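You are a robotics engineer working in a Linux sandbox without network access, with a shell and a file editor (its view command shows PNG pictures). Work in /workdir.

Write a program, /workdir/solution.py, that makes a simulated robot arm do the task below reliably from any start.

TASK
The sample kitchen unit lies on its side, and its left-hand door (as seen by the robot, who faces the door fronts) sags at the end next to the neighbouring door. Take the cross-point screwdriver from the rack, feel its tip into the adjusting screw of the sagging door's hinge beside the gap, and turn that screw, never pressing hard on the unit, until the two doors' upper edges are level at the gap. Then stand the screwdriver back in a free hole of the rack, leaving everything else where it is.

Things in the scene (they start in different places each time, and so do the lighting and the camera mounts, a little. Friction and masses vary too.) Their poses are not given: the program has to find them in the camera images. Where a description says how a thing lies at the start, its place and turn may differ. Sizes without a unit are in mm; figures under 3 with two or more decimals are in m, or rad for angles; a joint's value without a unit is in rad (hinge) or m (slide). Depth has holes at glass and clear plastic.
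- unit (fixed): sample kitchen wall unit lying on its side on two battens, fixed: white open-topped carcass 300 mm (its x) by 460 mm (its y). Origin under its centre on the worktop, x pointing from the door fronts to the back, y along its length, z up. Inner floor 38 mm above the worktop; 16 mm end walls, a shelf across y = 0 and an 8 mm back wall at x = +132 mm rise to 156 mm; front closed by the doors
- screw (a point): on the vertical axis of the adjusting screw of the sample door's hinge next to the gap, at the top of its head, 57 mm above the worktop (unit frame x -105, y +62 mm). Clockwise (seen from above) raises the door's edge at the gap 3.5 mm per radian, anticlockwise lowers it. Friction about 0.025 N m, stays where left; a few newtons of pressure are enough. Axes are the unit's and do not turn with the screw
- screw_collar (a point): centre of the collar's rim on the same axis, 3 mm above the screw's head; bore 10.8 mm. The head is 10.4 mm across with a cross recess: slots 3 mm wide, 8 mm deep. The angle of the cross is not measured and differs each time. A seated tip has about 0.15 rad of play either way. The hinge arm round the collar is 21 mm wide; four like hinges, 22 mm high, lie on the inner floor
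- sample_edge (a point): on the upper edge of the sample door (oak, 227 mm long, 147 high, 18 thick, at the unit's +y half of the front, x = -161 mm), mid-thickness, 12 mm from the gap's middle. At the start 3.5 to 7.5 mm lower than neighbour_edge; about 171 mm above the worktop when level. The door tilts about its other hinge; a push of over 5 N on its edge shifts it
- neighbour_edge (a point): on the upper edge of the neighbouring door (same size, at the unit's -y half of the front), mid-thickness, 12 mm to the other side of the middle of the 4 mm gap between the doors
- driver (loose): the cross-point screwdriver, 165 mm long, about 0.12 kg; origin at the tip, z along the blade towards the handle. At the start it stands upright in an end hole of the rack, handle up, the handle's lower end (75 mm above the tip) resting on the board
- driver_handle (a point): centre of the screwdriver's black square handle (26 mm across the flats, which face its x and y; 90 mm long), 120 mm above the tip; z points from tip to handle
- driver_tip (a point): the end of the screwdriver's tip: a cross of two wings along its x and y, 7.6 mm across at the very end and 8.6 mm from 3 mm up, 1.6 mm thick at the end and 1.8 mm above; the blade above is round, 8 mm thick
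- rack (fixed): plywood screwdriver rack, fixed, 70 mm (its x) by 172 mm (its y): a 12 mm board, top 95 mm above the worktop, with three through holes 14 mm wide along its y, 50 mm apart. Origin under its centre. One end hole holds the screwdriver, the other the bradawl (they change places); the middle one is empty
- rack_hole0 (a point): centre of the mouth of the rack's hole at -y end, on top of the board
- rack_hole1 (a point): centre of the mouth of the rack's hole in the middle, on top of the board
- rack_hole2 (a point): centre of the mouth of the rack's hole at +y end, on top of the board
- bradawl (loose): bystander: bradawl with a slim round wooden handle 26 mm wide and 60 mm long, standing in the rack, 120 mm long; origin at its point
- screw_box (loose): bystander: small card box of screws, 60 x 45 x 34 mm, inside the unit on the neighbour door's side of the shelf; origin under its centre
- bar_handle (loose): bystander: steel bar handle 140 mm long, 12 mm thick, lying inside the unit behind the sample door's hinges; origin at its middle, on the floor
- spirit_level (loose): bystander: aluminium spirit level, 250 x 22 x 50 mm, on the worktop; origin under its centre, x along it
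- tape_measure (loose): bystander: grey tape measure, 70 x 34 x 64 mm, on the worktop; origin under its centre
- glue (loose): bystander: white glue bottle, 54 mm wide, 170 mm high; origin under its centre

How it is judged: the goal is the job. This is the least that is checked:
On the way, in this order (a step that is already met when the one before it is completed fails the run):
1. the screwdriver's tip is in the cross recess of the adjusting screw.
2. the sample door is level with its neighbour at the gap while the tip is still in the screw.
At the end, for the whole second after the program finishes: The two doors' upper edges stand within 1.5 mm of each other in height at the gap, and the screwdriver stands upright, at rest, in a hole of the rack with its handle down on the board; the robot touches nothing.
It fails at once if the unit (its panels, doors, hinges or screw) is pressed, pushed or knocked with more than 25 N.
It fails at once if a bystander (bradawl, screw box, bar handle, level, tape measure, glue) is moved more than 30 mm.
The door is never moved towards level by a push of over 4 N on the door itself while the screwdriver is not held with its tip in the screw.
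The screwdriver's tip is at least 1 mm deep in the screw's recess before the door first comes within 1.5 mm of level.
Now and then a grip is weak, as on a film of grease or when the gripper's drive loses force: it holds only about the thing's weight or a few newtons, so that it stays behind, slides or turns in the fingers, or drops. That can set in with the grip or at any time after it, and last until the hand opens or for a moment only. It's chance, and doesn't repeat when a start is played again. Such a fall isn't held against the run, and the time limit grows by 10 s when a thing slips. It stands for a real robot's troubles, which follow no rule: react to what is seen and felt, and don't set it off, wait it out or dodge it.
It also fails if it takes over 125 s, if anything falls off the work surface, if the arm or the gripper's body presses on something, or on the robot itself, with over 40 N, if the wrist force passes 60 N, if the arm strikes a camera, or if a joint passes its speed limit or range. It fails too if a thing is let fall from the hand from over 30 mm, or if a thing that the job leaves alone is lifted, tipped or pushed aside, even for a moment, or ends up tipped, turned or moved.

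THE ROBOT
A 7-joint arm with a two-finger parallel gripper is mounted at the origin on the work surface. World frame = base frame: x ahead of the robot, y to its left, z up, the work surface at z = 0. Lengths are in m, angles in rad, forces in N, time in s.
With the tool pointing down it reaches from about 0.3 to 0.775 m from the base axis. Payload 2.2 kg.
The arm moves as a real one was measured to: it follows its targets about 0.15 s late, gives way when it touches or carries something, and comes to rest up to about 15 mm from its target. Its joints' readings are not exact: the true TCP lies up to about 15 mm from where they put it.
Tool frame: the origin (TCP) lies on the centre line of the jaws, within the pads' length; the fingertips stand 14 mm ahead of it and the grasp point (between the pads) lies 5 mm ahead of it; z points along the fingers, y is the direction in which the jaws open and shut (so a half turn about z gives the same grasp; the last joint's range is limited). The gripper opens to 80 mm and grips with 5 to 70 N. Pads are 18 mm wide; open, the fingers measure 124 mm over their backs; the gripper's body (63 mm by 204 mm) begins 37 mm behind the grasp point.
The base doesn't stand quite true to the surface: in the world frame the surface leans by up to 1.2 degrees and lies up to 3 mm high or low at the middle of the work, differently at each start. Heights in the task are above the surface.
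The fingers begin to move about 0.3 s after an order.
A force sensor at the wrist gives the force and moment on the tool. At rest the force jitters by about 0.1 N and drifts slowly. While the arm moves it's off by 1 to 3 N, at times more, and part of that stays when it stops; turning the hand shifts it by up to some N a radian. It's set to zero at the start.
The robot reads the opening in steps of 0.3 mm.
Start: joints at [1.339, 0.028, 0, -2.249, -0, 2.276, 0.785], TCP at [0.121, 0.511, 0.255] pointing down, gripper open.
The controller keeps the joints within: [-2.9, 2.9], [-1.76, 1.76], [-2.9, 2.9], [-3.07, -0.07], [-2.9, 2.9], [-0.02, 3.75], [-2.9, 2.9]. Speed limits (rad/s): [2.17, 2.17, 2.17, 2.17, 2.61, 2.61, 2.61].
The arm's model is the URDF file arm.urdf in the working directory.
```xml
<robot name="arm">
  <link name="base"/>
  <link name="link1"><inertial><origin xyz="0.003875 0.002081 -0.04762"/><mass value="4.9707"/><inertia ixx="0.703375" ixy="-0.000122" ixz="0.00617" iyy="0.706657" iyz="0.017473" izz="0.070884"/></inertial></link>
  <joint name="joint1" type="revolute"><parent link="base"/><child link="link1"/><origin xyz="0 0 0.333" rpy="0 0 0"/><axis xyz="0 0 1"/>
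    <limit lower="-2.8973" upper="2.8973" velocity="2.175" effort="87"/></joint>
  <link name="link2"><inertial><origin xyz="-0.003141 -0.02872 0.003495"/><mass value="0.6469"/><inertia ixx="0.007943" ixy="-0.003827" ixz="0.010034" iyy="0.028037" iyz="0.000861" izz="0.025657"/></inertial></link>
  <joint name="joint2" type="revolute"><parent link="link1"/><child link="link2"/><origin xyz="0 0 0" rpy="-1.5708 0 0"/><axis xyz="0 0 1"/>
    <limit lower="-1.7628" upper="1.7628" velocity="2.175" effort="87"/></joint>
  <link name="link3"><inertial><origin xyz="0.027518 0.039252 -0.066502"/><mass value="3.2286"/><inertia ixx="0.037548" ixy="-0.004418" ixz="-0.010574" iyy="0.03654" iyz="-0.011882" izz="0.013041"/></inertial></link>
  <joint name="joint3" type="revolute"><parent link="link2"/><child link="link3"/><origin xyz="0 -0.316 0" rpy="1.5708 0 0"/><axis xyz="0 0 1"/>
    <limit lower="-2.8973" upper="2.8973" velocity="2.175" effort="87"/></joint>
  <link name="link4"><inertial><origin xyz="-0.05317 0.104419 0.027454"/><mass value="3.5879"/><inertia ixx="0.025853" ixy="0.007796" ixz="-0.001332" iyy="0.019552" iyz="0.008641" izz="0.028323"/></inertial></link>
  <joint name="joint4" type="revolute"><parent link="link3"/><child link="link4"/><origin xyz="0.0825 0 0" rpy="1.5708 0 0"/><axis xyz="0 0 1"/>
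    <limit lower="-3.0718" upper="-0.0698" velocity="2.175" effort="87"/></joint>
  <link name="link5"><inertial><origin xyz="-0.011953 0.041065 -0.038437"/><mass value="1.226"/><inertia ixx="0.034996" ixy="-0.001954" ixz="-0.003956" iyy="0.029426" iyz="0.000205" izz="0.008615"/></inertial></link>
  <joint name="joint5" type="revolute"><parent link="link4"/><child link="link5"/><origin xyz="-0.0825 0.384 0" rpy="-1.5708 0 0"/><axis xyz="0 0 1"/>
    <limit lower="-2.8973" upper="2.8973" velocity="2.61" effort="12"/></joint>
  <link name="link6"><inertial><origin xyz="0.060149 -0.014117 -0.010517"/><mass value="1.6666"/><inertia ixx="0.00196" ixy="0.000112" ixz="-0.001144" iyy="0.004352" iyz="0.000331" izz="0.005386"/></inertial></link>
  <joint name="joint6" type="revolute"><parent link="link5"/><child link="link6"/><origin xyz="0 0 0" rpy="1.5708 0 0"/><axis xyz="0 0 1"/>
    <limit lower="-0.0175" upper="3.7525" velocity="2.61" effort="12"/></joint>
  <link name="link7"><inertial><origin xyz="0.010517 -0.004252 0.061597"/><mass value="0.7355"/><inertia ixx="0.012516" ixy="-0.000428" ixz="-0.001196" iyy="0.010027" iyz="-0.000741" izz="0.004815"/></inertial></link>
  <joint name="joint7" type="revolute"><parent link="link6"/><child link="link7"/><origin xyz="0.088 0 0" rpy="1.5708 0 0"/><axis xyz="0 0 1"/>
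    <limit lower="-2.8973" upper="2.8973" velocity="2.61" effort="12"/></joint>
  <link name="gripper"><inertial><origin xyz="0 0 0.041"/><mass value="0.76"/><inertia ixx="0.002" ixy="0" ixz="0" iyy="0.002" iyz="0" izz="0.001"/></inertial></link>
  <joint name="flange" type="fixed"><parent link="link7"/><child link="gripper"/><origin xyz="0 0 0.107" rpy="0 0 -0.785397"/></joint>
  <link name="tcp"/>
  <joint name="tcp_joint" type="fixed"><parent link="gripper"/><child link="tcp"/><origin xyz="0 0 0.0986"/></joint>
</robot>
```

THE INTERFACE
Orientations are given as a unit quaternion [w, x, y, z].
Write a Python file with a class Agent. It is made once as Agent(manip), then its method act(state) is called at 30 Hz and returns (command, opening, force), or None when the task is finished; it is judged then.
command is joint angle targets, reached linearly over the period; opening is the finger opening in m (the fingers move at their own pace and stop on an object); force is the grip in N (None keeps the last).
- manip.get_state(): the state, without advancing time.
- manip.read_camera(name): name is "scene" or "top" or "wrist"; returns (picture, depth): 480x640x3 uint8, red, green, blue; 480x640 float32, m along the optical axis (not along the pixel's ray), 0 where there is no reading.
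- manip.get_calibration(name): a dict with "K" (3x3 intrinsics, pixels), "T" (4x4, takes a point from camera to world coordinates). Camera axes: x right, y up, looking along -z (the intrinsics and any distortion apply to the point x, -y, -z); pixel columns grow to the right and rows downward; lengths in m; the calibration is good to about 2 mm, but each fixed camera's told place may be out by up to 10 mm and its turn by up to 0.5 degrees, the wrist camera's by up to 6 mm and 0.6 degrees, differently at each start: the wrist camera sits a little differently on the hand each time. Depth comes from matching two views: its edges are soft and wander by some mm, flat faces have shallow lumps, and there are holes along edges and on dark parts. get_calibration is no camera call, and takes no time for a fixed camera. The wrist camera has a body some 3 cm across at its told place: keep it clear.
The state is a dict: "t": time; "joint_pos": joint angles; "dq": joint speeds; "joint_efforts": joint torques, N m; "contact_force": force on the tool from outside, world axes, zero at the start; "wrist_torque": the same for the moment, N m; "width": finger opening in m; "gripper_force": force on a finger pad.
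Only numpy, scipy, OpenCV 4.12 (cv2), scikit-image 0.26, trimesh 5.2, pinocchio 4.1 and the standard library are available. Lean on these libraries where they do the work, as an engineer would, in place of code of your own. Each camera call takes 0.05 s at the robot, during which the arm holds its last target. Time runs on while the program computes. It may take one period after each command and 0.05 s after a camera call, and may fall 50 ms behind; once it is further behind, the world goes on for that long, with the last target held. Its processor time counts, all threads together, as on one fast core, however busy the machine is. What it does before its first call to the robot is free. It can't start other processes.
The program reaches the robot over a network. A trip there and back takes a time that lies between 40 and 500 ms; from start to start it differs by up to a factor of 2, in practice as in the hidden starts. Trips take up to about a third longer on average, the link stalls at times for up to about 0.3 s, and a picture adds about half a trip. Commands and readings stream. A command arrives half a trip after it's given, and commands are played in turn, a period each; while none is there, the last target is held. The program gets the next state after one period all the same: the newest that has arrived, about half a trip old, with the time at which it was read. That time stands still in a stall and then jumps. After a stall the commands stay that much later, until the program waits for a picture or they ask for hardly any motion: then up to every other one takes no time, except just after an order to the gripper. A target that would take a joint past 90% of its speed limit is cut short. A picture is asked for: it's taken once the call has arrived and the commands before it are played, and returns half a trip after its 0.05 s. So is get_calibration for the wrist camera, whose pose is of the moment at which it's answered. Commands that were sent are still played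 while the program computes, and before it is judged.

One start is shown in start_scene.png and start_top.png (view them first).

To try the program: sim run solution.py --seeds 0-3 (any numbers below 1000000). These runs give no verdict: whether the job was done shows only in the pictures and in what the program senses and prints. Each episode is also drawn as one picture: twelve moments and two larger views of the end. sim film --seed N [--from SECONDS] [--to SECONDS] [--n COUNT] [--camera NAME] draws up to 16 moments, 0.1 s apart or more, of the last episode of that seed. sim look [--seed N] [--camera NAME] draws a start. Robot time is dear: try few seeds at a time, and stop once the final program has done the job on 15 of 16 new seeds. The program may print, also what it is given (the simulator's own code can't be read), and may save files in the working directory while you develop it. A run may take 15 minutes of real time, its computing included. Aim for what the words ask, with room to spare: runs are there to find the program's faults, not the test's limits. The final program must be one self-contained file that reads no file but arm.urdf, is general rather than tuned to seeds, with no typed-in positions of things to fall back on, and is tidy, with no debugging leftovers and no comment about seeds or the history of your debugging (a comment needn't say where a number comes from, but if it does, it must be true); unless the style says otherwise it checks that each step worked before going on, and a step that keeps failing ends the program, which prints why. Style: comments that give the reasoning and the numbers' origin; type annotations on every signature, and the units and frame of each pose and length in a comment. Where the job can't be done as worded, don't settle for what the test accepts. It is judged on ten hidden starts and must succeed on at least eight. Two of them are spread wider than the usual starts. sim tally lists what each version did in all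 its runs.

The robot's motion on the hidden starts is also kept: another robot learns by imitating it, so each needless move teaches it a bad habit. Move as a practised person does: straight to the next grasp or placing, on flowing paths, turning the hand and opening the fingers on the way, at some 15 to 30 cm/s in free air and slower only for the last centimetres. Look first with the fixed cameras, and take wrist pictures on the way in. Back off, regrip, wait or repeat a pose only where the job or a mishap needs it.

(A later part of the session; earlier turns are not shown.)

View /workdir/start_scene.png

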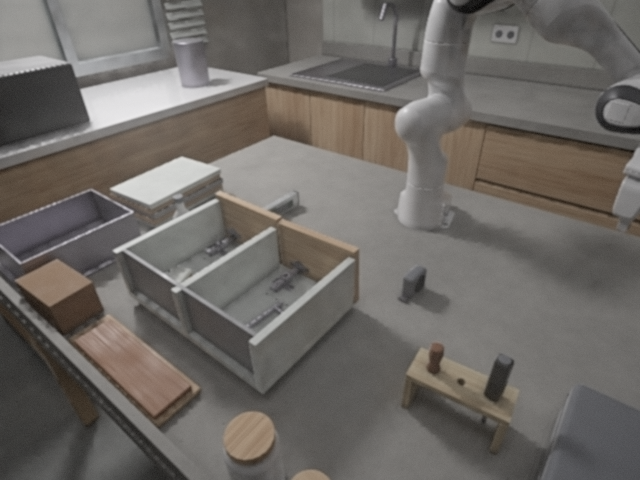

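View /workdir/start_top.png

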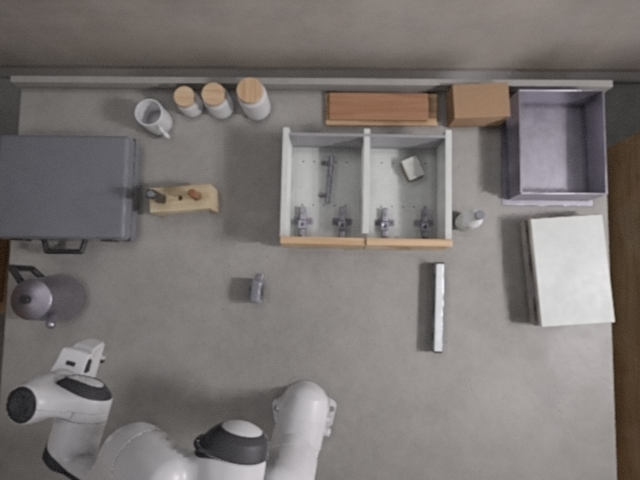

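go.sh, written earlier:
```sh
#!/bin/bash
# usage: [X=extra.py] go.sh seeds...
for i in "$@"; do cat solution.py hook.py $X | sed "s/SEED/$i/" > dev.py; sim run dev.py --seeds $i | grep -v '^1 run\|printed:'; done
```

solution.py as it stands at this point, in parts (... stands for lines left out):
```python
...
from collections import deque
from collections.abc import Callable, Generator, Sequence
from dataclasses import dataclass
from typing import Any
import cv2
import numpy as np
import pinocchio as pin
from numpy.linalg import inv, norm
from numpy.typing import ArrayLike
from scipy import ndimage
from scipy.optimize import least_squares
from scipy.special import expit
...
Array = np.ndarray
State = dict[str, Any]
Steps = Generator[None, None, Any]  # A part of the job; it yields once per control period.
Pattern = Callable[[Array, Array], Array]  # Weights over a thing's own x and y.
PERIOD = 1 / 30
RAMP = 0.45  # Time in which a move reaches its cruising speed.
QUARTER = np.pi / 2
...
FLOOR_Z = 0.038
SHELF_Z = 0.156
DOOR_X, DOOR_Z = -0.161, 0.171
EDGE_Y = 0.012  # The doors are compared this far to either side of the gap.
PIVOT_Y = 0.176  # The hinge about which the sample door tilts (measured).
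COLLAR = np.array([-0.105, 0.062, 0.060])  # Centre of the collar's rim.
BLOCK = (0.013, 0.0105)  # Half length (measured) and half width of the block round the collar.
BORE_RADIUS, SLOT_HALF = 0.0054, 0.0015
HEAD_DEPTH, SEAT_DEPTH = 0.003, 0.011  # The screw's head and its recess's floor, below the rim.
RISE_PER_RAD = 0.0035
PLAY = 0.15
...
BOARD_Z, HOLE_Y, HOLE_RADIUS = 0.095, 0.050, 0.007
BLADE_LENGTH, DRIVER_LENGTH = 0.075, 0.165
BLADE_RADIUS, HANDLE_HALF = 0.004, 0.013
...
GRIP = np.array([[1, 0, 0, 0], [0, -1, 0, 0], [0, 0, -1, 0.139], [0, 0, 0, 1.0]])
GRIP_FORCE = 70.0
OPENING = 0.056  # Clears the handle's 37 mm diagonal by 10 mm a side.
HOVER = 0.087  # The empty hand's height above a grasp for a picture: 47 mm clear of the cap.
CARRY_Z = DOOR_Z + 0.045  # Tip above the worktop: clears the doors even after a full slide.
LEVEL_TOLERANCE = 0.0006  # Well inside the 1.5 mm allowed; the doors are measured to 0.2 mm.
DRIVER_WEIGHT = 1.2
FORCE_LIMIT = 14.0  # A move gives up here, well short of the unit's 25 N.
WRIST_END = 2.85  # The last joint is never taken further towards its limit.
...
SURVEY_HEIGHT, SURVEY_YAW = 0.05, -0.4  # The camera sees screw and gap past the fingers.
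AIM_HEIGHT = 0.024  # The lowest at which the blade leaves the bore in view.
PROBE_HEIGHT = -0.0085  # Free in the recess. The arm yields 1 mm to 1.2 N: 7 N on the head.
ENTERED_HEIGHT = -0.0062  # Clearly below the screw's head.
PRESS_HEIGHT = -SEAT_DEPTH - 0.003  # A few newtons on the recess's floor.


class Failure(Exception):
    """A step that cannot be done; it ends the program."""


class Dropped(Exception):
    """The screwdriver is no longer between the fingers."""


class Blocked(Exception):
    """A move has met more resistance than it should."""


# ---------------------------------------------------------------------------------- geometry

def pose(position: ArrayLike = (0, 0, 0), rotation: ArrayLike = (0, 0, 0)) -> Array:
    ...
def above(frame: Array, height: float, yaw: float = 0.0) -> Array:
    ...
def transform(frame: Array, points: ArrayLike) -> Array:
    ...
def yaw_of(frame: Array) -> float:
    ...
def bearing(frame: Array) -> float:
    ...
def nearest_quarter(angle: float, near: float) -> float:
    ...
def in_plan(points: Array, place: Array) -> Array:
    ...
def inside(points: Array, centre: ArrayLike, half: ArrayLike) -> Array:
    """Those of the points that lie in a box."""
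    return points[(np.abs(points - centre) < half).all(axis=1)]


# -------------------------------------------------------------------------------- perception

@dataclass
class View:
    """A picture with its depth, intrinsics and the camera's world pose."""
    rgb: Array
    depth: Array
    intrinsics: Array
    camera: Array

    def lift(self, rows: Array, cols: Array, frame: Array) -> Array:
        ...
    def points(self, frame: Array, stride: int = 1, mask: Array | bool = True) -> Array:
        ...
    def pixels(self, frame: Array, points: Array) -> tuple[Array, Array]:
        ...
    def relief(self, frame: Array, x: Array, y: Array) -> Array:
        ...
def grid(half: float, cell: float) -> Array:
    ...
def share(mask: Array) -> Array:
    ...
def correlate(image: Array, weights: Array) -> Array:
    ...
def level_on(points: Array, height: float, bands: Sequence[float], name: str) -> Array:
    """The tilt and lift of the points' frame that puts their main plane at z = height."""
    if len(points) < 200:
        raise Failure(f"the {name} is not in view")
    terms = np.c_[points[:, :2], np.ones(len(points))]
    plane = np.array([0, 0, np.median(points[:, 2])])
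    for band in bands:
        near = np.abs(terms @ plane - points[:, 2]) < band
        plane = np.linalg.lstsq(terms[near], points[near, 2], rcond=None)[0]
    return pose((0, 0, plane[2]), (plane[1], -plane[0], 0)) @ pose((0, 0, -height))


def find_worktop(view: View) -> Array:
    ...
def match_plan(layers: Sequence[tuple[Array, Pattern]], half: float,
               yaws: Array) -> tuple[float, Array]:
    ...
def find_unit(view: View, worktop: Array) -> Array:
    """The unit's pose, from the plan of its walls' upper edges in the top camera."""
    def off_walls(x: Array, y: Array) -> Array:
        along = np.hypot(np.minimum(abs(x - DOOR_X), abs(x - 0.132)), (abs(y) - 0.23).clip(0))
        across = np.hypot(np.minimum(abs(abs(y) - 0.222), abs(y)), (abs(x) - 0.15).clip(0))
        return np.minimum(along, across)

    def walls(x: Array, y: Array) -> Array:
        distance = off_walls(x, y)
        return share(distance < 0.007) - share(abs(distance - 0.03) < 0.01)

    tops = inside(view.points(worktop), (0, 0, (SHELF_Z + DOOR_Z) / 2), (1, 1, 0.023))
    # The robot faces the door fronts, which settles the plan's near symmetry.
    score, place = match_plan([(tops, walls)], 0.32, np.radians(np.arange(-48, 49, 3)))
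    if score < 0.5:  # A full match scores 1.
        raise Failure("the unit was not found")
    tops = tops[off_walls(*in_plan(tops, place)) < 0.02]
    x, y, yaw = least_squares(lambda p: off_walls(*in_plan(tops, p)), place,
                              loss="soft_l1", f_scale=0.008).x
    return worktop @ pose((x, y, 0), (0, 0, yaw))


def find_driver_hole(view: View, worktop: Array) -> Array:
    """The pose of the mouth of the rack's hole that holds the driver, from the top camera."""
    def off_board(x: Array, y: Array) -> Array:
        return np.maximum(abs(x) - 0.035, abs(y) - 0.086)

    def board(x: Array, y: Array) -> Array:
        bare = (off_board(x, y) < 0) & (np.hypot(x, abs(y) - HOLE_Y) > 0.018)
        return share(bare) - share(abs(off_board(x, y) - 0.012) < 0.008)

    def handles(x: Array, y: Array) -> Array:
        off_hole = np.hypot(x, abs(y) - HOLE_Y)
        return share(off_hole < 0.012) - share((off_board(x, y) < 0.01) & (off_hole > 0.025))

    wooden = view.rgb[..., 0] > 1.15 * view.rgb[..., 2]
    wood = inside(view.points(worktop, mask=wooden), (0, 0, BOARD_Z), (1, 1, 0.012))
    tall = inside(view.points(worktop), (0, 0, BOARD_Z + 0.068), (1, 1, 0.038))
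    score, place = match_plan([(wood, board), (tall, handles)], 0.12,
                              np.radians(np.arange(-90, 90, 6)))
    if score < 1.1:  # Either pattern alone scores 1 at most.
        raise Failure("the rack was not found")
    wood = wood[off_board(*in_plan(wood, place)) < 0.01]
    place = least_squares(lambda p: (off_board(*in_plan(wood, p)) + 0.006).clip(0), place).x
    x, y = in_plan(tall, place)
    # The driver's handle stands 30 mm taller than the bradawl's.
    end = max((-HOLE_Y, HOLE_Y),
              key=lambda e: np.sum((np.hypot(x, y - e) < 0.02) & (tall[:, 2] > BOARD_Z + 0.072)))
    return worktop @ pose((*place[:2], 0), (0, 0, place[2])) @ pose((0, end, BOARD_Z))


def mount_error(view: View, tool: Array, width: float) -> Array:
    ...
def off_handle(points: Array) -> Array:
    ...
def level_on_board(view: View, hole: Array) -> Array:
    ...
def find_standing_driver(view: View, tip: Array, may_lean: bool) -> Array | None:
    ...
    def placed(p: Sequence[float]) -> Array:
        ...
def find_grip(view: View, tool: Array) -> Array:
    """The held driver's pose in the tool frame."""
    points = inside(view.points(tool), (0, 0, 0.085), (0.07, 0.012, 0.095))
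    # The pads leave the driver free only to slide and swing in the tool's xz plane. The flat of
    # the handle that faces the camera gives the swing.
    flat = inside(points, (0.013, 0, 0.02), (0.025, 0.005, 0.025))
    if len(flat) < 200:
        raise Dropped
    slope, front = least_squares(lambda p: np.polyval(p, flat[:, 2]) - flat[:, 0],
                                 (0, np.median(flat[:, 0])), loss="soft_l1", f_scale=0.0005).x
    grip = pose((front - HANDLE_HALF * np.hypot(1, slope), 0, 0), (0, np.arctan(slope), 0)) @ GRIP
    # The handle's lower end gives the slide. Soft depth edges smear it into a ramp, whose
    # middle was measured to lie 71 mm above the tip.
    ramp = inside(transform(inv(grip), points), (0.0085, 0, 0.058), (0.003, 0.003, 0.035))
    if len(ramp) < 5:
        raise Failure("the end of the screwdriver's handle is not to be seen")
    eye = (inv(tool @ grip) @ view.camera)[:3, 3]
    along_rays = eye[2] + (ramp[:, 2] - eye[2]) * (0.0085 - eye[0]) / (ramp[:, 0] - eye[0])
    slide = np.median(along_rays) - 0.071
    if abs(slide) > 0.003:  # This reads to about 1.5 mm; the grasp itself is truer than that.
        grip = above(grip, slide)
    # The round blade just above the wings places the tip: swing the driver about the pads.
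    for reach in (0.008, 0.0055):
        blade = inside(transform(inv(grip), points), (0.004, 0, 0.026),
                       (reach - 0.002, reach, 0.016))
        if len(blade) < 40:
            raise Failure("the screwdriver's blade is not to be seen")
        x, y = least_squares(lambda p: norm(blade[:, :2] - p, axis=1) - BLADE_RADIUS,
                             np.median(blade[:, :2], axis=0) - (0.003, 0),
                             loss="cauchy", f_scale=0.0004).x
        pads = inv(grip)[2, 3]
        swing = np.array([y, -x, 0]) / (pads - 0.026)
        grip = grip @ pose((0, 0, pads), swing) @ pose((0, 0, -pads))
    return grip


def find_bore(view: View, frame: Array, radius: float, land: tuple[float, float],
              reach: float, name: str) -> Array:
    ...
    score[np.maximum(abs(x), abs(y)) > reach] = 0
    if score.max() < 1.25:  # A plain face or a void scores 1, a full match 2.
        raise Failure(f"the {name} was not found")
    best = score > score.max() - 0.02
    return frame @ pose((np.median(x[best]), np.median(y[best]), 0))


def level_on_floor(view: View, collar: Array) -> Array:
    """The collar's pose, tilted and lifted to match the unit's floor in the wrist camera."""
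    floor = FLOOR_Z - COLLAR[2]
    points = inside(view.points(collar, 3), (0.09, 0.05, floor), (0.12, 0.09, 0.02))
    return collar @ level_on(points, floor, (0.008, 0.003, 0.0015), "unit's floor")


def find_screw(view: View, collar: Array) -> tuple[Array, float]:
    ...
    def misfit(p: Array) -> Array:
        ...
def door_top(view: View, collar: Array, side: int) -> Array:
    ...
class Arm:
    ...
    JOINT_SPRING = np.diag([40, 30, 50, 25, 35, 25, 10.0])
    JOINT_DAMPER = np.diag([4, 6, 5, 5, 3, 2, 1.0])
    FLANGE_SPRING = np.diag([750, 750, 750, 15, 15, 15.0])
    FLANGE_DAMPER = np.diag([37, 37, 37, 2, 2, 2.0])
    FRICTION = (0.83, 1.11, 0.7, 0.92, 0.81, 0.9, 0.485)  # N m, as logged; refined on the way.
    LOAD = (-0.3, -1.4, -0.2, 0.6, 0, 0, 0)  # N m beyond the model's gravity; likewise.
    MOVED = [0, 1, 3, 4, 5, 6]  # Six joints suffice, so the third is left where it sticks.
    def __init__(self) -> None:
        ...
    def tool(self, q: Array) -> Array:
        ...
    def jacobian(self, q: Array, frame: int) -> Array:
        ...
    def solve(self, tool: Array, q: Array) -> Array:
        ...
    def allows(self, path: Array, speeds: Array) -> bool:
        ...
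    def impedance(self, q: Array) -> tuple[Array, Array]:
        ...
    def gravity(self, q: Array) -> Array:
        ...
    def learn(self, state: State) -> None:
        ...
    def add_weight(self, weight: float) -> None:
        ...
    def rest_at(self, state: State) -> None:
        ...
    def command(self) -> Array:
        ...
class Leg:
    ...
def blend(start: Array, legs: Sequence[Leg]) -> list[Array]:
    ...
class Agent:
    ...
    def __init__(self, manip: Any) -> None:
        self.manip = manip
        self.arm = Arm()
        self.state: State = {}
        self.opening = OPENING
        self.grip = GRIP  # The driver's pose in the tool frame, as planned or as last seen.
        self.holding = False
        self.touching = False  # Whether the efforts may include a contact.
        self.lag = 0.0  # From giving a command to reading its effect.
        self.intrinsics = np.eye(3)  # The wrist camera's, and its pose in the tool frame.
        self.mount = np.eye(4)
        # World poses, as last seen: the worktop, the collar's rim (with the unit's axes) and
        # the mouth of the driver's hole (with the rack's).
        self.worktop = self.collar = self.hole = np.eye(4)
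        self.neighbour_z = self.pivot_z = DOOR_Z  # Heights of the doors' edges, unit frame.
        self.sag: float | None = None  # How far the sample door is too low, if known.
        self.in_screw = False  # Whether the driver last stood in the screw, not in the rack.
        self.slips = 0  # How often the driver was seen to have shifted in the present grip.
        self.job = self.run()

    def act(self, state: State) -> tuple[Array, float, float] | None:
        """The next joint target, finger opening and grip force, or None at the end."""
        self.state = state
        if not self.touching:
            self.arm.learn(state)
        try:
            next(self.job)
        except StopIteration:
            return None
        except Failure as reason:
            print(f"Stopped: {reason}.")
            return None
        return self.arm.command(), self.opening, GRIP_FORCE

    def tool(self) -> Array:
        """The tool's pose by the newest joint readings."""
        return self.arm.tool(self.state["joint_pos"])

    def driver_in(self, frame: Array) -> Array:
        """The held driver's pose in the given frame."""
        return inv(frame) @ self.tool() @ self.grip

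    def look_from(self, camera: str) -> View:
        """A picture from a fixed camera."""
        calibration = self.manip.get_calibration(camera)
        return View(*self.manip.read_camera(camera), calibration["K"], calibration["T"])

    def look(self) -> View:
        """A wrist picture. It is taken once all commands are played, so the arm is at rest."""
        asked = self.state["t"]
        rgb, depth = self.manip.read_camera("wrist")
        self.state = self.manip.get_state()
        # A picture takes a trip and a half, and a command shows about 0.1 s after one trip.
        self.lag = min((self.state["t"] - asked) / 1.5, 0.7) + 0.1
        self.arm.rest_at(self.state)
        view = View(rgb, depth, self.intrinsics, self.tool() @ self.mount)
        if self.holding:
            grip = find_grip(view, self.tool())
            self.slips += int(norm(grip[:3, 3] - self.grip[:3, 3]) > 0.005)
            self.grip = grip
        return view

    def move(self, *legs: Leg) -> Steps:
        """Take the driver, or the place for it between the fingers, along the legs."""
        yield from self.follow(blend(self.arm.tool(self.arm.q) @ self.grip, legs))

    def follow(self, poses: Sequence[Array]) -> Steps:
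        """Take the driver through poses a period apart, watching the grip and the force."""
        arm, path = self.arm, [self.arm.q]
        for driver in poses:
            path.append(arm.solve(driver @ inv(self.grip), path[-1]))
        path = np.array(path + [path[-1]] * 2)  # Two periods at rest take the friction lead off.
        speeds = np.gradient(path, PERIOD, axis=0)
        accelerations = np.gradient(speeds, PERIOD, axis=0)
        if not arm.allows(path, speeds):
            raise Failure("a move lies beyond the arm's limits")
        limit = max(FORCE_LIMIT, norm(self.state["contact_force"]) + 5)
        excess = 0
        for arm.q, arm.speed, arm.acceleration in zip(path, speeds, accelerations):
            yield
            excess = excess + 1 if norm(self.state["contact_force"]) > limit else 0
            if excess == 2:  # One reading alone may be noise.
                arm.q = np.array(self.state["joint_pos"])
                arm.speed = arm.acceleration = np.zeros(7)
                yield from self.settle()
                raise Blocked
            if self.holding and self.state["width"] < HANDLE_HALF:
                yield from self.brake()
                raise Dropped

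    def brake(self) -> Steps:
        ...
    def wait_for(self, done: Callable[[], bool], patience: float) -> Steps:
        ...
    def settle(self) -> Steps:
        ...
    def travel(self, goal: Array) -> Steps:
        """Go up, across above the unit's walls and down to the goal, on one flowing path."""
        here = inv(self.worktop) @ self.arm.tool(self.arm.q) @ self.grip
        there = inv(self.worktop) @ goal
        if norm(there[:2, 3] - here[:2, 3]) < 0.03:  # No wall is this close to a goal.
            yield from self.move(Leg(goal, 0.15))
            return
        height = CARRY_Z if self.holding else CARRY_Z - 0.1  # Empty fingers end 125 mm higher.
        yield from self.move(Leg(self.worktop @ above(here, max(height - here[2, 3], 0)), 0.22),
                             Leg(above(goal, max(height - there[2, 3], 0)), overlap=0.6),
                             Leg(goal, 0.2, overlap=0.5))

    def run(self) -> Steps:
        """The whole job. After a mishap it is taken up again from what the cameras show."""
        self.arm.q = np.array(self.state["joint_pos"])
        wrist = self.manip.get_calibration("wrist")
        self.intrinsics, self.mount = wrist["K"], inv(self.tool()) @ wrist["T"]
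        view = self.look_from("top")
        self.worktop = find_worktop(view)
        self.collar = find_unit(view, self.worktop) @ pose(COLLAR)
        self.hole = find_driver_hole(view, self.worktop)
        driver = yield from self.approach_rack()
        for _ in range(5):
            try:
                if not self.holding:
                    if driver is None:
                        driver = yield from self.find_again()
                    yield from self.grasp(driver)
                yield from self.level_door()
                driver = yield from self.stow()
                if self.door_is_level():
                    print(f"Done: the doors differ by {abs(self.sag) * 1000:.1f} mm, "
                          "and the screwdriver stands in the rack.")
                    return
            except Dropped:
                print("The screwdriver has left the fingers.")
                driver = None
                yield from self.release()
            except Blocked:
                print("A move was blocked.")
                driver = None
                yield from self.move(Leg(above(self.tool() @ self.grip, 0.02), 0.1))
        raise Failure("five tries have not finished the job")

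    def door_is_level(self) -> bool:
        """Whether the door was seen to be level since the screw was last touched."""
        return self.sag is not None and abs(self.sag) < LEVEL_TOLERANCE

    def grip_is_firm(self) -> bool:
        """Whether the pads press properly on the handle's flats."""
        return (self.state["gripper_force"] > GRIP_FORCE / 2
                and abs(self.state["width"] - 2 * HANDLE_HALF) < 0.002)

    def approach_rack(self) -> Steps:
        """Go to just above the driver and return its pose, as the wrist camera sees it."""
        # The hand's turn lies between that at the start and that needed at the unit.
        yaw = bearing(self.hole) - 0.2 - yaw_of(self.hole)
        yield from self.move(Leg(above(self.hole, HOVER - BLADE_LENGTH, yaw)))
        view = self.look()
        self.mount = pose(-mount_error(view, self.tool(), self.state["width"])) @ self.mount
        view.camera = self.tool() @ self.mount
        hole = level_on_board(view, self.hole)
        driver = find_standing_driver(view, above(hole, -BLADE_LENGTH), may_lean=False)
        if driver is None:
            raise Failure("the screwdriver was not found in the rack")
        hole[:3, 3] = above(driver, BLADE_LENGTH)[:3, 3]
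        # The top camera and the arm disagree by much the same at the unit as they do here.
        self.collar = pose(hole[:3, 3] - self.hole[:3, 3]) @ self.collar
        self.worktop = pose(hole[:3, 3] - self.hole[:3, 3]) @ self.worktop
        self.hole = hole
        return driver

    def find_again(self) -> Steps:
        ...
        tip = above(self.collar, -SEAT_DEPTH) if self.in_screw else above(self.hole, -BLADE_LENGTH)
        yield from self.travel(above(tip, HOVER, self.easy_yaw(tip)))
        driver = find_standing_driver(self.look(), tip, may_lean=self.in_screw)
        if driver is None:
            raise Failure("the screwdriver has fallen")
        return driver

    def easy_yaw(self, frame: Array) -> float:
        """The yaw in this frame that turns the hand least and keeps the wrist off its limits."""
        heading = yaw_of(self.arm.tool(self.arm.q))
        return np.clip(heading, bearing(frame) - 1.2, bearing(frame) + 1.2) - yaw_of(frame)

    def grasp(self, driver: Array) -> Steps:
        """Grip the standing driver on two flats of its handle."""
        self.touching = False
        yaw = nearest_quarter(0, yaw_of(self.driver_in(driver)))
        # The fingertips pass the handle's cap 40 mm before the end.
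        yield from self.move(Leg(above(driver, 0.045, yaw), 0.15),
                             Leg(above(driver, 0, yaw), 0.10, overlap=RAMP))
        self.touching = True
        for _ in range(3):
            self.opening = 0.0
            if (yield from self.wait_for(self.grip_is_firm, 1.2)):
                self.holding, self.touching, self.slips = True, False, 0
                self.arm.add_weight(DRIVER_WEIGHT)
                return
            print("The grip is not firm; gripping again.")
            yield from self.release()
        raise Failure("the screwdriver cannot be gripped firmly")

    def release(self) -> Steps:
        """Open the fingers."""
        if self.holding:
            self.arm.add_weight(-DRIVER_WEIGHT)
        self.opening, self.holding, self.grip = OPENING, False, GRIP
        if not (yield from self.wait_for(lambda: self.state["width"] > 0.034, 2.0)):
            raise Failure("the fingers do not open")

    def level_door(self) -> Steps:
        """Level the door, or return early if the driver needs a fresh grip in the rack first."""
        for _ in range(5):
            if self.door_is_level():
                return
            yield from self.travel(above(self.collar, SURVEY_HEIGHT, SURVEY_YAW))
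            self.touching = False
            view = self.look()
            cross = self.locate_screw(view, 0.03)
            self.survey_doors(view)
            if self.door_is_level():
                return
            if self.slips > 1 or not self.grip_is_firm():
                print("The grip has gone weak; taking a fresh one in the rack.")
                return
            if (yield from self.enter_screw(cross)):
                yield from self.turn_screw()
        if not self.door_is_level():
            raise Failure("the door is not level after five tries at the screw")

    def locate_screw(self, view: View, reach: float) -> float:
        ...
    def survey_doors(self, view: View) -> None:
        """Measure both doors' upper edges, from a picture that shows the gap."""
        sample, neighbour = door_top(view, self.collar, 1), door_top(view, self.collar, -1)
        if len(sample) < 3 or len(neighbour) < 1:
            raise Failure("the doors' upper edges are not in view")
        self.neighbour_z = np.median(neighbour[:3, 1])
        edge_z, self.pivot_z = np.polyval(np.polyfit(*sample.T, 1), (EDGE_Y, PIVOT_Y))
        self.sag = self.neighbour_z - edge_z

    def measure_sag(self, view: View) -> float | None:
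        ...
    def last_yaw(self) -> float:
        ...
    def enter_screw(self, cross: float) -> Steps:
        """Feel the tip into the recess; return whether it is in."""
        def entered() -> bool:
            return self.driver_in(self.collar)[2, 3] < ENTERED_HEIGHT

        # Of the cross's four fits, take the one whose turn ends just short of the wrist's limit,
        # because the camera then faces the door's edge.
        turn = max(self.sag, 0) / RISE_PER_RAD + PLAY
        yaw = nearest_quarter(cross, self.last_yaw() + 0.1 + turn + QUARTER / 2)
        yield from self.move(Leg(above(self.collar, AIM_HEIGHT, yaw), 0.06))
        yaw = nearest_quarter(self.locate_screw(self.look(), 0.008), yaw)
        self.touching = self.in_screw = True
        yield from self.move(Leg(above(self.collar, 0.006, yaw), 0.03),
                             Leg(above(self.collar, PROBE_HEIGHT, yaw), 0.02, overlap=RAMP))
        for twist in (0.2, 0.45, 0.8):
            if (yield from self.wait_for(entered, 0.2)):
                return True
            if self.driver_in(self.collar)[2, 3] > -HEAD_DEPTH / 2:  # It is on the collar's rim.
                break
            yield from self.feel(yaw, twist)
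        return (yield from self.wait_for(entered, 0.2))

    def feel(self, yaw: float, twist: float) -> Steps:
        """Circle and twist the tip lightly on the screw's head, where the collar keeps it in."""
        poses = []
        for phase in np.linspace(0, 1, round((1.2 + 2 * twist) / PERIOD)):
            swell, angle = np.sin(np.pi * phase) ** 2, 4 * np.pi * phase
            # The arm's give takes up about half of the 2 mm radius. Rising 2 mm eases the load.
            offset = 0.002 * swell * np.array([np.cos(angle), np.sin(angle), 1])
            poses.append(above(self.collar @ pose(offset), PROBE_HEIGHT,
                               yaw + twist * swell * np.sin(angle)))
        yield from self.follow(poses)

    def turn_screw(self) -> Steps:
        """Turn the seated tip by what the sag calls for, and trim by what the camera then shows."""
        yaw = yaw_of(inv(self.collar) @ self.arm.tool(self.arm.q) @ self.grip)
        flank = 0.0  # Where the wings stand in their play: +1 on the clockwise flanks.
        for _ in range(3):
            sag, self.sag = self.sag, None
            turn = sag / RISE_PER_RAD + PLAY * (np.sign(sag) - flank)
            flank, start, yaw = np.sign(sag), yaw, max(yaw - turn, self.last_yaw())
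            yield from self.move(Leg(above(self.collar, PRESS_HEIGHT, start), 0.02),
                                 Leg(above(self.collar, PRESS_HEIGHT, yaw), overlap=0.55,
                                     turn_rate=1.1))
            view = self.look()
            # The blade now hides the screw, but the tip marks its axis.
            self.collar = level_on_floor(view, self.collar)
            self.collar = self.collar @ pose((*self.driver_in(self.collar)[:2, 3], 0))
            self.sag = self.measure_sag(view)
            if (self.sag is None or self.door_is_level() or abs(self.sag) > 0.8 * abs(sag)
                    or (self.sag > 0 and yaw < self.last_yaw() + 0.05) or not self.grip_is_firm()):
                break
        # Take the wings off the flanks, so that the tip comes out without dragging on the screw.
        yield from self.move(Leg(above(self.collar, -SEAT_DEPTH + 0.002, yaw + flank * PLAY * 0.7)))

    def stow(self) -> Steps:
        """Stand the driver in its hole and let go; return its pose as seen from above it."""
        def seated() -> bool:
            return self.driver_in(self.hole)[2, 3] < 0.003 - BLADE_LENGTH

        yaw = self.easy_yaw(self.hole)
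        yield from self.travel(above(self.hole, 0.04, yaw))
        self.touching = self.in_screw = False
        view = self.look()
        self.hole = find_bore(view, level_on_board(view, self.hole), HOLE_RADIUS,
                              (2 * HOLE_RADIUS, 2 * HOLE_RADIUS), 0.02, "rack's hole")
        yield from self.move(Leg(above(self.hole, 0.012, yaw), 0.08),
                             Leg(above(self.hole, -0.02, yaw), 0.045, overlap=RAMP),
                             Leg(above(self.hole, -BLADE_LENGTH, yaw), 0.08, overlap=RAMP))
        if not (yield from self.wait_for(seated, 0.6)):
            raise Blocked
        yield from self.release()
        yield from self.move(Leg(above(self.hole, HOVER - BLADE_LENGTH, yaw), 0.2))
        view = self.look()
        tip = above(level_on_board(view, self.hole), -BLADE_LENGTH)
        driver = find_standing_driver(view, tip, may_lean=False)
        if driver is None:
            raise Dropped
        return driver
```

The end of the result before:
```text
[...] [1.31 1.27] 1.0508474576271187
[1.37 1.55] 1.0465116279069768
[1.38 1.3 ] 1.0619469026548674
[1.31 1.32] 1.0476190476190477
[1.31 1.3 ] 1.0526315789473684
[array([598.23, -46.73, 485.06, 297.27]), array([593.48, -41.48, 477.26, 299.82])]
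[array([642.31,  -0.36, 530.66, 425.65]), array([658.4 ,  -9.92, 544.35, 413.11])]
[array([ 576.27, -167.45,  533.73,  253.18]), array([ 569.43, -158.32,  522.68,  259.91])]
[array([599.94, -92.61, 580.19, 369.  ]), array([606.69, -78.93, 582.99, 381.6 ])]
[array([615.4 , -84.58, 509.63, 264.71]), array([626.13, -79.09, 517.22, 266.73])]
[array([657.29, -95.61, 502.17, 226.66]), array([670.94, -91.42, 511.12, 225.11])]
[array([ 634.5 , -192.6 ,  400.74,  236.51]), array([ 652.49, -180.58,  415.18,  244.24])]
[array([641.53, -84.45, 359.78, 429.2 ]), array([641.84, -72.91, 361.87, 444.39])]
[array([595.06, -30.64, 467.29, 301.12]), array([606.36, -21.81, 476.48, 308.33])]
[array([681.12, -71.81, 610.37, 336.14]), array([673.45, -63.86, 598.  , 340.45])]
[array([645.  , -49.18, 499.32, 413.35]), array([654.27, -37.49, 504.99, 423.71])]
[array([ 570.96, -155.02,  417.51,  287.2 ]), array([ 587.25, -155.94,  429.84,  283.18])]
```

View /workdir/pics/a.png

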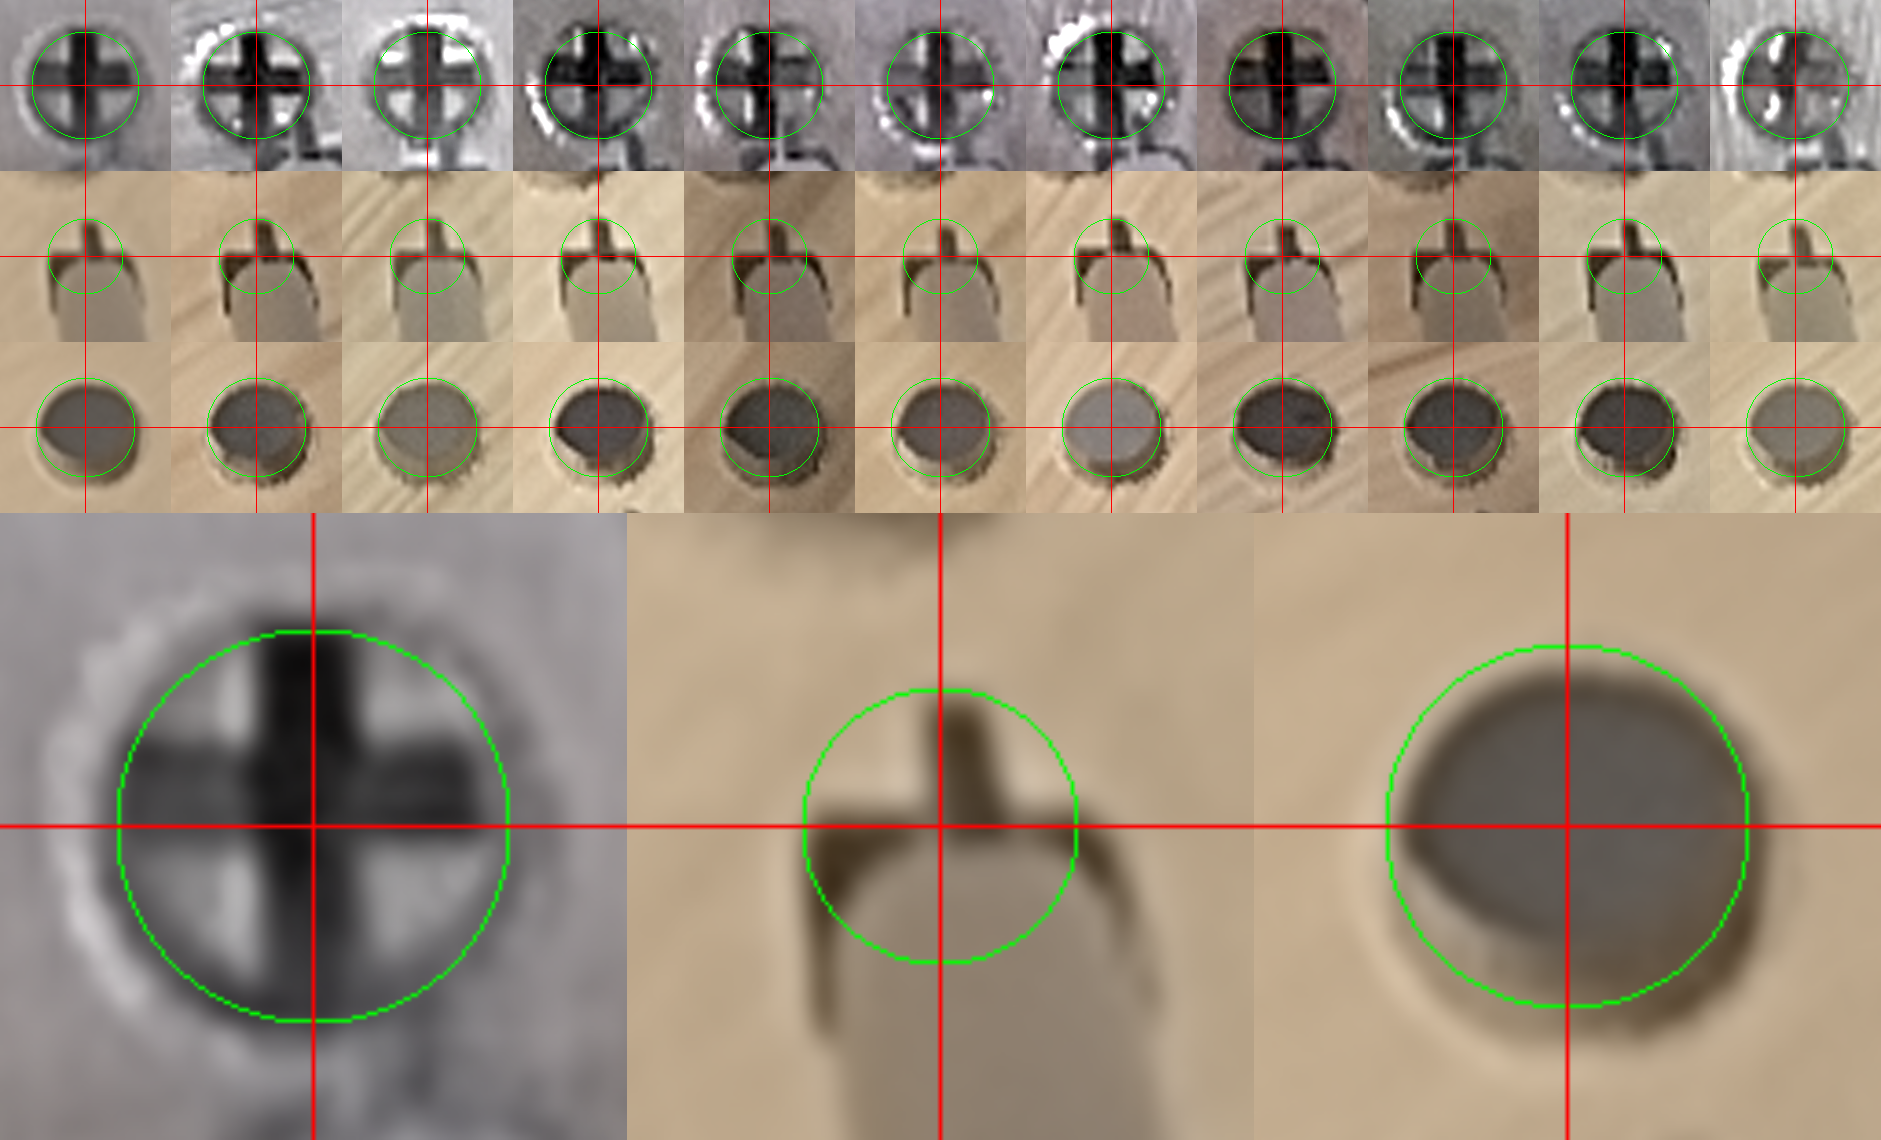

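```bash
cd /workdir; python3 - <<'E'
s=open('solution.py').read()
def rep(a,b):
    global s
    assert s.count(a)==1,a
    s=s.replace(a,b)
def between(a,b,new):
    global s
    i=s.index(a);j=s.index(b,i);s=s[:i]+new+s[j:]
rep('''class Dropped(Exception):''','''class Mishap(Exception):
    """Something has gone wrong that another try may put right."""


class Unseen(Mishap):
    """A picture does not show what it should."""


class Dropped(Mishap):''')
rep('''class Blocked(Exception):''','''class Weak(Mishap):
    """The grip is weak while the screwdriver stands where it can be let go and gripped anew."""


class Blocked(Mishap):''')
i=s.index("class View");j=s.index("class Arm")
s=s[:i]+s[i:j].replace("raise Failure","raise Unseen").replace("raise Dropped\n",'raise Unseen("the screwdriver\'s handle is not to be seen")\n')+s[j:]
rep('''raise Failure("the doors' upper''','''raise Unseen("the doors' upper''')
rep('''                             loss="cauchy", f_scale=0.0004).x
''','''                             loss="cauchy", f_scale=0.0004).x - bias
''')
rep('''    for reach in (0.008, 0.0055):''','''    bias = np.array([0.0002, 0.0005])  # This fit's mean offset from the tip in colour pictures.
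    for reach in (0.008, 0.0055):''')
rep('''def level_on_floor(''','''def find_hole(view: View, hole: Array) -> Array:
    """The pose of the mouth of the rack's empty hole that lies within 20 mm of `hole`."""
    hole = find_bore(view, level_on_board(view, hole), HOLE_RADIUS, (2 * HOLE_RADIUS,) * 2, 0.02,
                     "rack's hole")
    # Seen aslant, the match is centred on the hole's axis 3.5 mm below the mouth (measured).
    eye = (inv(hole) @ view.camera)[:3, 3]
    return hole @ pose((*(-0.0035 * eye[:2] / eye[2]), 0))


def level_on_floor(''')
rep('''    wooden = view.rgb[..., 0] > 1.15 * view.rgb[..., 2]
''','''    redness = (view.rgb[..., 0] + 1.0) / (view.rgb[..., 2] + 1.0)
    wooden = redness > 1.08 * np.median(redness)  # The board reads 1.2 or more on this scale.
''')
between("    def look_from(","    def look(",'''    def look_from(self, camera: str) -> View:
        """A picture from a fixed camera."""
        calibration = self.manip.get_calibration(camera)
        return View(*self.manip.read_camera(camera), calibration["K"], calibration["T"])

    def survey_scene(self) -> None:
        """Find the worktop, the screw and the driver's hole, to within some 20 mm."""
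        for camera in ("top", "scene", "top"):
            view = self.look_from(camera)
            try:
                self.worktop = find_worktop(view)
                self.collar = find_unit(view, self.worktop) @ pose(COLLAR)
                self.hole = find_driver_hole(view, self.worktop)
                return
            except Unseen as reason:
                print(f"In the {camera} camera, {reason}.")
        raise Failure("neither fixed camera shows the unit and the rack")

''')
s=s.replace("upper edges in the top camera","upper edges in a fixed camera").replace("holds the driver, from the top camera","holds the driver, from a fixed camera")
rep('''        if self.holding:
            grip = find_grip''','''        self.check_held()
        if self.holding:
            grip = find_grip''')
rep('''        view = View(rgb, depth, self.intrinsics, self.tool() @ self.mount)
''','''        view = View(rgb, depth, self.intrinsics, self.tool() @ self.mount)
        if not self.mount_checked:  # The first picture is taken with the fingers empty.
            self.mount = pose(-mount_error(view, self.tool(), self.state["width"])) @ self.mount
            view.camera, self.mount_checked = self.tool() @ self.mount, True
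''')
rep('''        self.mount = np.eye(4)
''','''        self.mount = np.eye(4)
        self.mount_checked = False
''')
rep('''                raise Blocked
            if self.holding and self.state["width"] < HANDLE_HALF:
                yield from self.brake()
                raise Dropped
''','''                raise Blocked("a move was blocked")
            try:
                self.check_held()
            except Mishap:
                yield from self.brake()
                raise

    def check_held(self) -> None:
        """Raise if the driver is gone, or is weakly held as it is about to leave the rack."""
        if not self.holding:
            return
        if self.state["width"] < HANDLE_HALF:
            raise Dropped("the screwdriver has left the fingers")
        tip = (inv(self.hole) @ self.planned())[:3, 3]
        # Braking takes 35 mm at most, so the blade then still reaches through the board.
        if self.leaving_rack and tip[2] < -0.045 and norm(tip[:2]) < 0.01 and not self.grip_is_firm():
            raise Weak("the grip has gone weak in the rack")
''')
rep('''    def driver_in(''','''    def planned(self) -> Array:
        """The held driver's pose at the path's present point, which the readings trail."""
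        return self.arm.tool(self.arm.q) @ self.grip

    def driver_in(''')
rep("blend(self.arm.tool(self.arm.q) @ self.grip, legs)","blend(self.planned(), legs)")
rep("inv(self.worktop) @ self.arm.tool(self.arm.q) @ self.grip","inv(self.worktop) @ self.planned()")
rep("inv(self.collar) @ self.arm.tool(self.arm.q) @ self.grip","inv(self.collar) @ self.planned()")
rep("yaw_of(self.arm.tool(self.arm.q))","yaw_of(self.planned())")
rep('''        self.slips = 0  #''','''        self.leaving_rack = False  # Whether it is on its way from the rack, not back to it.
        self.slips = 0  #''')
between('''        view = self.look_from("top")
        self.worktop''',"    def door_is_level",'''        self.survey_scene()
        # The hand's turn lies between that at the start and that needed at the unit.
        yaw = bearing(self.hole) - 0.2 - yaw_of(self.hole)
        yield from self.move(Leg(above(self.hole, HOVER - BLADE_LENGTH, yaw)))
        mishap = None
        for _ in range(8):
            try:
                if mishap is not None:
                    yield from self.recover(mishap)
                    mishap = None
                if not self.holding:
                    driver = self.locate_driver()
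                    if self.door_is_level() and not self.in_screw:
                        print(f"Done: the doors differ by {abs(self.sag) * 1000:.1f} mm, "
                              "and the screwdriver stands in the rack.")
                        return
                    yield from self.grasp(driver)
                yield from self.level_door()
                yield from self.stow()
            except Mishap as reason:
                print(f"At {self.state['t']:.1f} s, {reason}.")
                mishap = reason
        raise Failure(f"repeated tries have not finished the job ({mishap or 'weak grip'})")

    def recover(self, mishap: Mishap) -> Steps:
        """Get to where the job can go on: holding the driver freely, or above it, hand open."""
        if isinstance(mishap, Blocked):
            yield from self.move(Leg(above(self.planned(), 0.02), 0.1))
        if isinstance(mishap, Weak) and not self.in_screw:
            yaw = yaw_of(self.driver_in(self.hole))
            yield from self.move(Leg(above(self.hole, -BLADE_LENGTH, yaw), 0.06))
        if isinstance(mishap, (Weak, Dropped)):
            yield from self.release()
        if not self.holding:
            yield from self.travel(above(self.stand(), HOVER, self.easy_yaw(self.stand())))

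    def stand(self) -> Array:
        """The pose of the tip's place where the driver last stood, in the screw or the rack."""
        return above(self.collar, -SEAT_DEPTH) if self.in_screw else above(self.hole, -BLADE_LENGTH)

''')
rep("        except Failure as reason:","        except (Failure, Mishap) as reason:")
rep('''        """Whether the pads press properly on the handle's flats."""
        return (self.state["gripper_force"] > GRIP_FORCE / 2''','''        """Whether the pads press on the handle's flats; a sound grip reads within 2% of its order."""
        return (self.state["gripper_force"] > 0.85 * GRIP_FORCE''')
between("    def approach_rack(","    def easy_yaw",'''    def locate_driver(self) -> Array:
        """The pose of the driver that stands below the empty hand, from a wrist picture."""
        view = self.look()
        tip = self.stand() if self.in_screw else above(level_on_board(view, self.hole), -BLADE_LENGTH)
        driver = find_standing_driver(view, tip, may_lean=self.in_screw)
        if driver is None:
            raise Unseen("the screwdriver does not stand where it should")
        if not self.in_screw:
            tip[:3, 3] = driver[:3, 3]
            hole = above(tip, BLADE_LENGTH)
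            if self.neighbour_z is None:
                # The unit is known only from a fixed camera as yet, which disagrees with the arm
                # by much the same there as it does here.
                shift = pose(hole[:3, 3] - self.hole[:3, 3])
                self.collar, self.worktop = shift @ self.collar, shift @ self.worktop
            self.hole = hole
        return driver

''')
rep('''        self.neighbour_z = self.pivot_z = DOOR_Z  # Heights of the doors' edges, unit frame.
''','''        # Unit-frame heights, once measured: the neighbour's edge, and the sample's at its pivot.
        self.neighbour_z: float | None = None
        self.pivot_z: float | None = None
''')
rep('''        self.touching = False
        yaw = nearest_quarter(0,''','''        self.touching, self.leaving_rack = False, not self.in_screw
        if self.in_screw:  # Grip higher, so that the open fingers stay above the door's edge.
            self.grip = above(GRIP, -0.012)
        yaw = nearest_quarter(0,''')
rep('''            if self.slips > 1 or not self.grip_is_firm():
                print("The grip has gone weak; taking a fresh one in the rack.")
                return
''','''            if attempt > 0 and self.grip_is_suspect():
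                print("The grip has gone weak; taking a fresh one in the rack.")
                return
''')
rep('''        for _ in range(5):
            if self.door_is_level''','''        for attempt in range(5):
            if self.door_is_level''')
rep('''    def locate_driver(''','''    def grip_is_suspect(self) -> bool:
        """Whether the pads have lost force or the driver keeps shifting between them."""
        return self.slips > 1 or not self.grip_is_firm()

    def tip_is_in(self) -> bool:
        """Whether the tip is down in the screw's recess."""
        return self.driver_in(self.collar)[2, 3] < ENTERED_HEIGHT

    def locate_driver(''')
rep('''        def entered() -> bool:
            return self.driver_in(self.collar)[2, 3] < ENTERED_HEIGHT

''','')
s=s.replace("wait_for(entered","wait_for(self.tip_is_in")
rep("(1.2 + 2 * twist)","(1.2 + 4 * twist + 3 * twist ** 2)".replace(" + 3 * twist ** 2","").replace("1.2 + 4","0.9 + 5.5"))
rep('''            # The blade now hides the screw, but the tip marks its axis.
            self.collar = level_on_floor(view, self.collar)
            self.collar = self.collar @ pose((*self.driver_in(self.collar)[:2, 3], 0))
''','''            # The blade now hides the screw, but the tip marks its axis. Turning the hand shifts
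            # the view by 3 mm at most; a tip further off has slipped out.
            self.collar = level_on_floor(view, self.collar)
            shift = self.driver_in(self.collar)[:2, 3].clip(-0.003, 0.003)
            self.collar = self.collar @ pose((*shift, 0))
''')
rep('''yaw + flank * PLAY * 0.7)))
''','''yaw + flank * PLAY * 0.7)))
        if self.grip_is_suspect() and self.tip_is_in():
            raise Weak("the grip has gone weak in the screw")
''')
rep('''        return self.driver_in(self.collar)[2, 3] < ENTERED_HEIGHT
''','''        tip = self.driver_in(self.collar)[:3, 3]
        return tip[2] < ENTERED_HEIGHT and norm(tip[:2]) < BORE_RADIUS
''')
s=s[:s.index("    def stow(")]+'''    def stow(self) -> Steps:
        """Stand the driver in its hole, let go and rise clear of it."""
        def seated() -> bool:
            # The board is felt early if the driver has slid down since the picture.
            early = 0.03 if self.state["contact_force"][2] > 4 else 0.003
            return self.driver_in(self.hole)[2, 3] < early - BLADE_LENGTH

        yaw, self.leaving_rack = self.easy_yaw(self.hole), False
        yield from self.travel(above(self.hole, 0.04, yaw))
        self.touching = self.in_screw = False
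        self.hole = find_hole(self.look(), self.hole)
        # Slowest while the tip passes the board, where a miss would have to be felt in time.
        yield from self.move(Leg(above(self.hole, 0.012, yaw), 0.08),
                             Leg(above(self.hole, -0.02, yaw), 0.045, overlap=RAMP),
                             Leg(above(self.hole, -BLADE_LENGTH, yaw), 0.08, overlap=RAMP))
        if not (yield from self.wait_for(seated, 0.6)):
            raise Blocked("the screwdriver did not go down into its hole")
        yield from self.release()
        yield from self.move(Leg(above(self.hole, HOVER - BLADE_LENGTH, yaw), 0.2))
'''
open('solution.py','w').write(s)
E
cat > inj_screw.py <<'E'
_B=Agent
class Agent(_B):
    # test only: weakest grip from the moment the tip is in, until the hand opens
    ph=0
    def act(s,st):
        r=super().act(st)
        if r is None: return r
        if s.ph==0 and s.in_screw and s.tip_is_in(): s.ph=1
        if s.ph==1 and r[1]>.03: s.ph=2
        return (r[0],r[1],5.) if s.ph==1 else r
    def locate_driver(s):
        d=super().locate_driver();print('  driver lean',(inv(s.stand())@d)[:2,2]);return d
E
cat > inj_rack.py <<'E'
_B=Agent
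class Agent(_B):
    # test only: first grip reads weak; the second leaves the driver behind
    ph=0;n=0
    def act(s,st):
        st=dict(st)
        if s.ph==0 and s.holding:
            s.n+=1
            if s.n>7: st['gripper_force']=20
        if s.ph==0 and s.n and not s.holding: s.ph=1;s.n=0
        if s.ph==1 and s.holding:
            s.n+=1
            if st['width']>.015: st['gripper_force']=70;st['width']=.0255
        if s.ph==1 and s.n and not s.holding: s.ph=2
        r=super().act(st)
        if r and s.ph==1 and 0<s.n<14: return r[0],.03,r[2]
        return r
E
X=inj_screw.py ./go.sh 11 12;X=inj_rack.py ./go.sh 13
```

```text
seed 11: ran (31.02 s, 0.9 s of it while the program computed)
  peaks (forces smoothed over 0.04 s; joint_speed as a share of its limit): {'wrist_N': 2.63, 'joint_speed': 0.65}
      driver lean [ 0. -0.]
      look t=9.4 lag 0.41 tip [ -3.3    0.   138.99] w 25.5 f 70
      screw moved [ -1.59 -10.5   -0.51] cross 0.20 tip [ 0.5  10.65 50.68]
      survey sag 6.71
      look t=11.1 lag 0.41 tip [ -3.59  -0.21 138.99] w 25.5 f 70
      screw moved [ 0.22  1.28 -0.14] cross 0.17 tip [ 0.26 -0.48 24.08]
      look t=16.2 lag 0.41 tip [ -5.82   1.4  138.94] w 25.9 f 5
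      sag -0.08 direct 0.08 yaw -1.90 z -10.9
    At 17.1 s, the grip has gone weak in the screw.
      driver lean [-0.   -0.02]
      look t=25.1 lag 0.41 tip [  1.3    0.61 150.64] w 25.5 f 70
      driver lean [0. 0.]
    Done: the doors differ by 0.1 mm, and the screwdriver stands in the rack.
seed 11 drawn, picture: /workdir/pics/film_27_11.png
seed 12: ran (33.93 s, 0.87 s of it while the program computed)
  peaks (forces smoothed over 0.04 s; joint_speed as a share of its limit): {'wrist_N': 2.8, 'joint_speed': 0.51}
      driver lean [-0.  0.]
      look t=10.7 lag 0.60 tip [ -2.    -1.14 139.  ] w 25.5 f 70
      screw moved [-1.42 -5.14  0.23] cross 0.11 tip [ 1.95  5.91 49.26]
      survey sag 5.42
      look t=12.6 lag 0.61 tip [ -2.05  -1.33 138.99] w 25.5 f 70
      screw moved [-0.68  0.88 -0.04] cross 0.06 tip [ 2.18  0.07 24.28]
      look t=17.8 lag 0.61 tip [ -2.58  -0.53 139.  ] w 25.9 f 5
      sag 0.23 direct 0.06 yaw -1.64 z -11.5
    At 18.7 s, the grip has gone weak in the screw.
      driver lean [ 0.01 -0.01]
      look t=27.1 lag 0.61 tip [ -0.03  -0.24 150.98] w 25.5 f 70
      driver lean [ 0. -0.]
    Done: the doors differ by 0.2 mm, and the screwdriver stands in the rack.
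seed 12 drawn, picture: /workdir/pics/film_28_12.png
seed 13: ran (11.46 s, 0.5 s of it while the program computed)
  peaks (forces smoothed over 0.04 s; joint_speed as a share of its limit): {'wrist_N': 3.0, 'joint_speed': 0.28}
    At 7.3 s, the grip has gone weak in the rack.
    At 7.8 s, the grip has gone weak in the rack.
    At 8.1 s, the grip has gone weak in the rack.
    At 8.4 s, the grip has gone weak in the rack.
    At 8.8 s, the grip has gone weak in the rack.
    At 9.1 s, the grip has gone weak in the rack.
    At 9.4 s, the grip has gone weak in the rack.
    At 9.8 s, the grip has gone weak in the rack.
    Stopped: repeated tries have not finished the job (the grip has gone weak in the rack).
seed 13 drawn, picture: /workdir/pics/film_29_13.png
```

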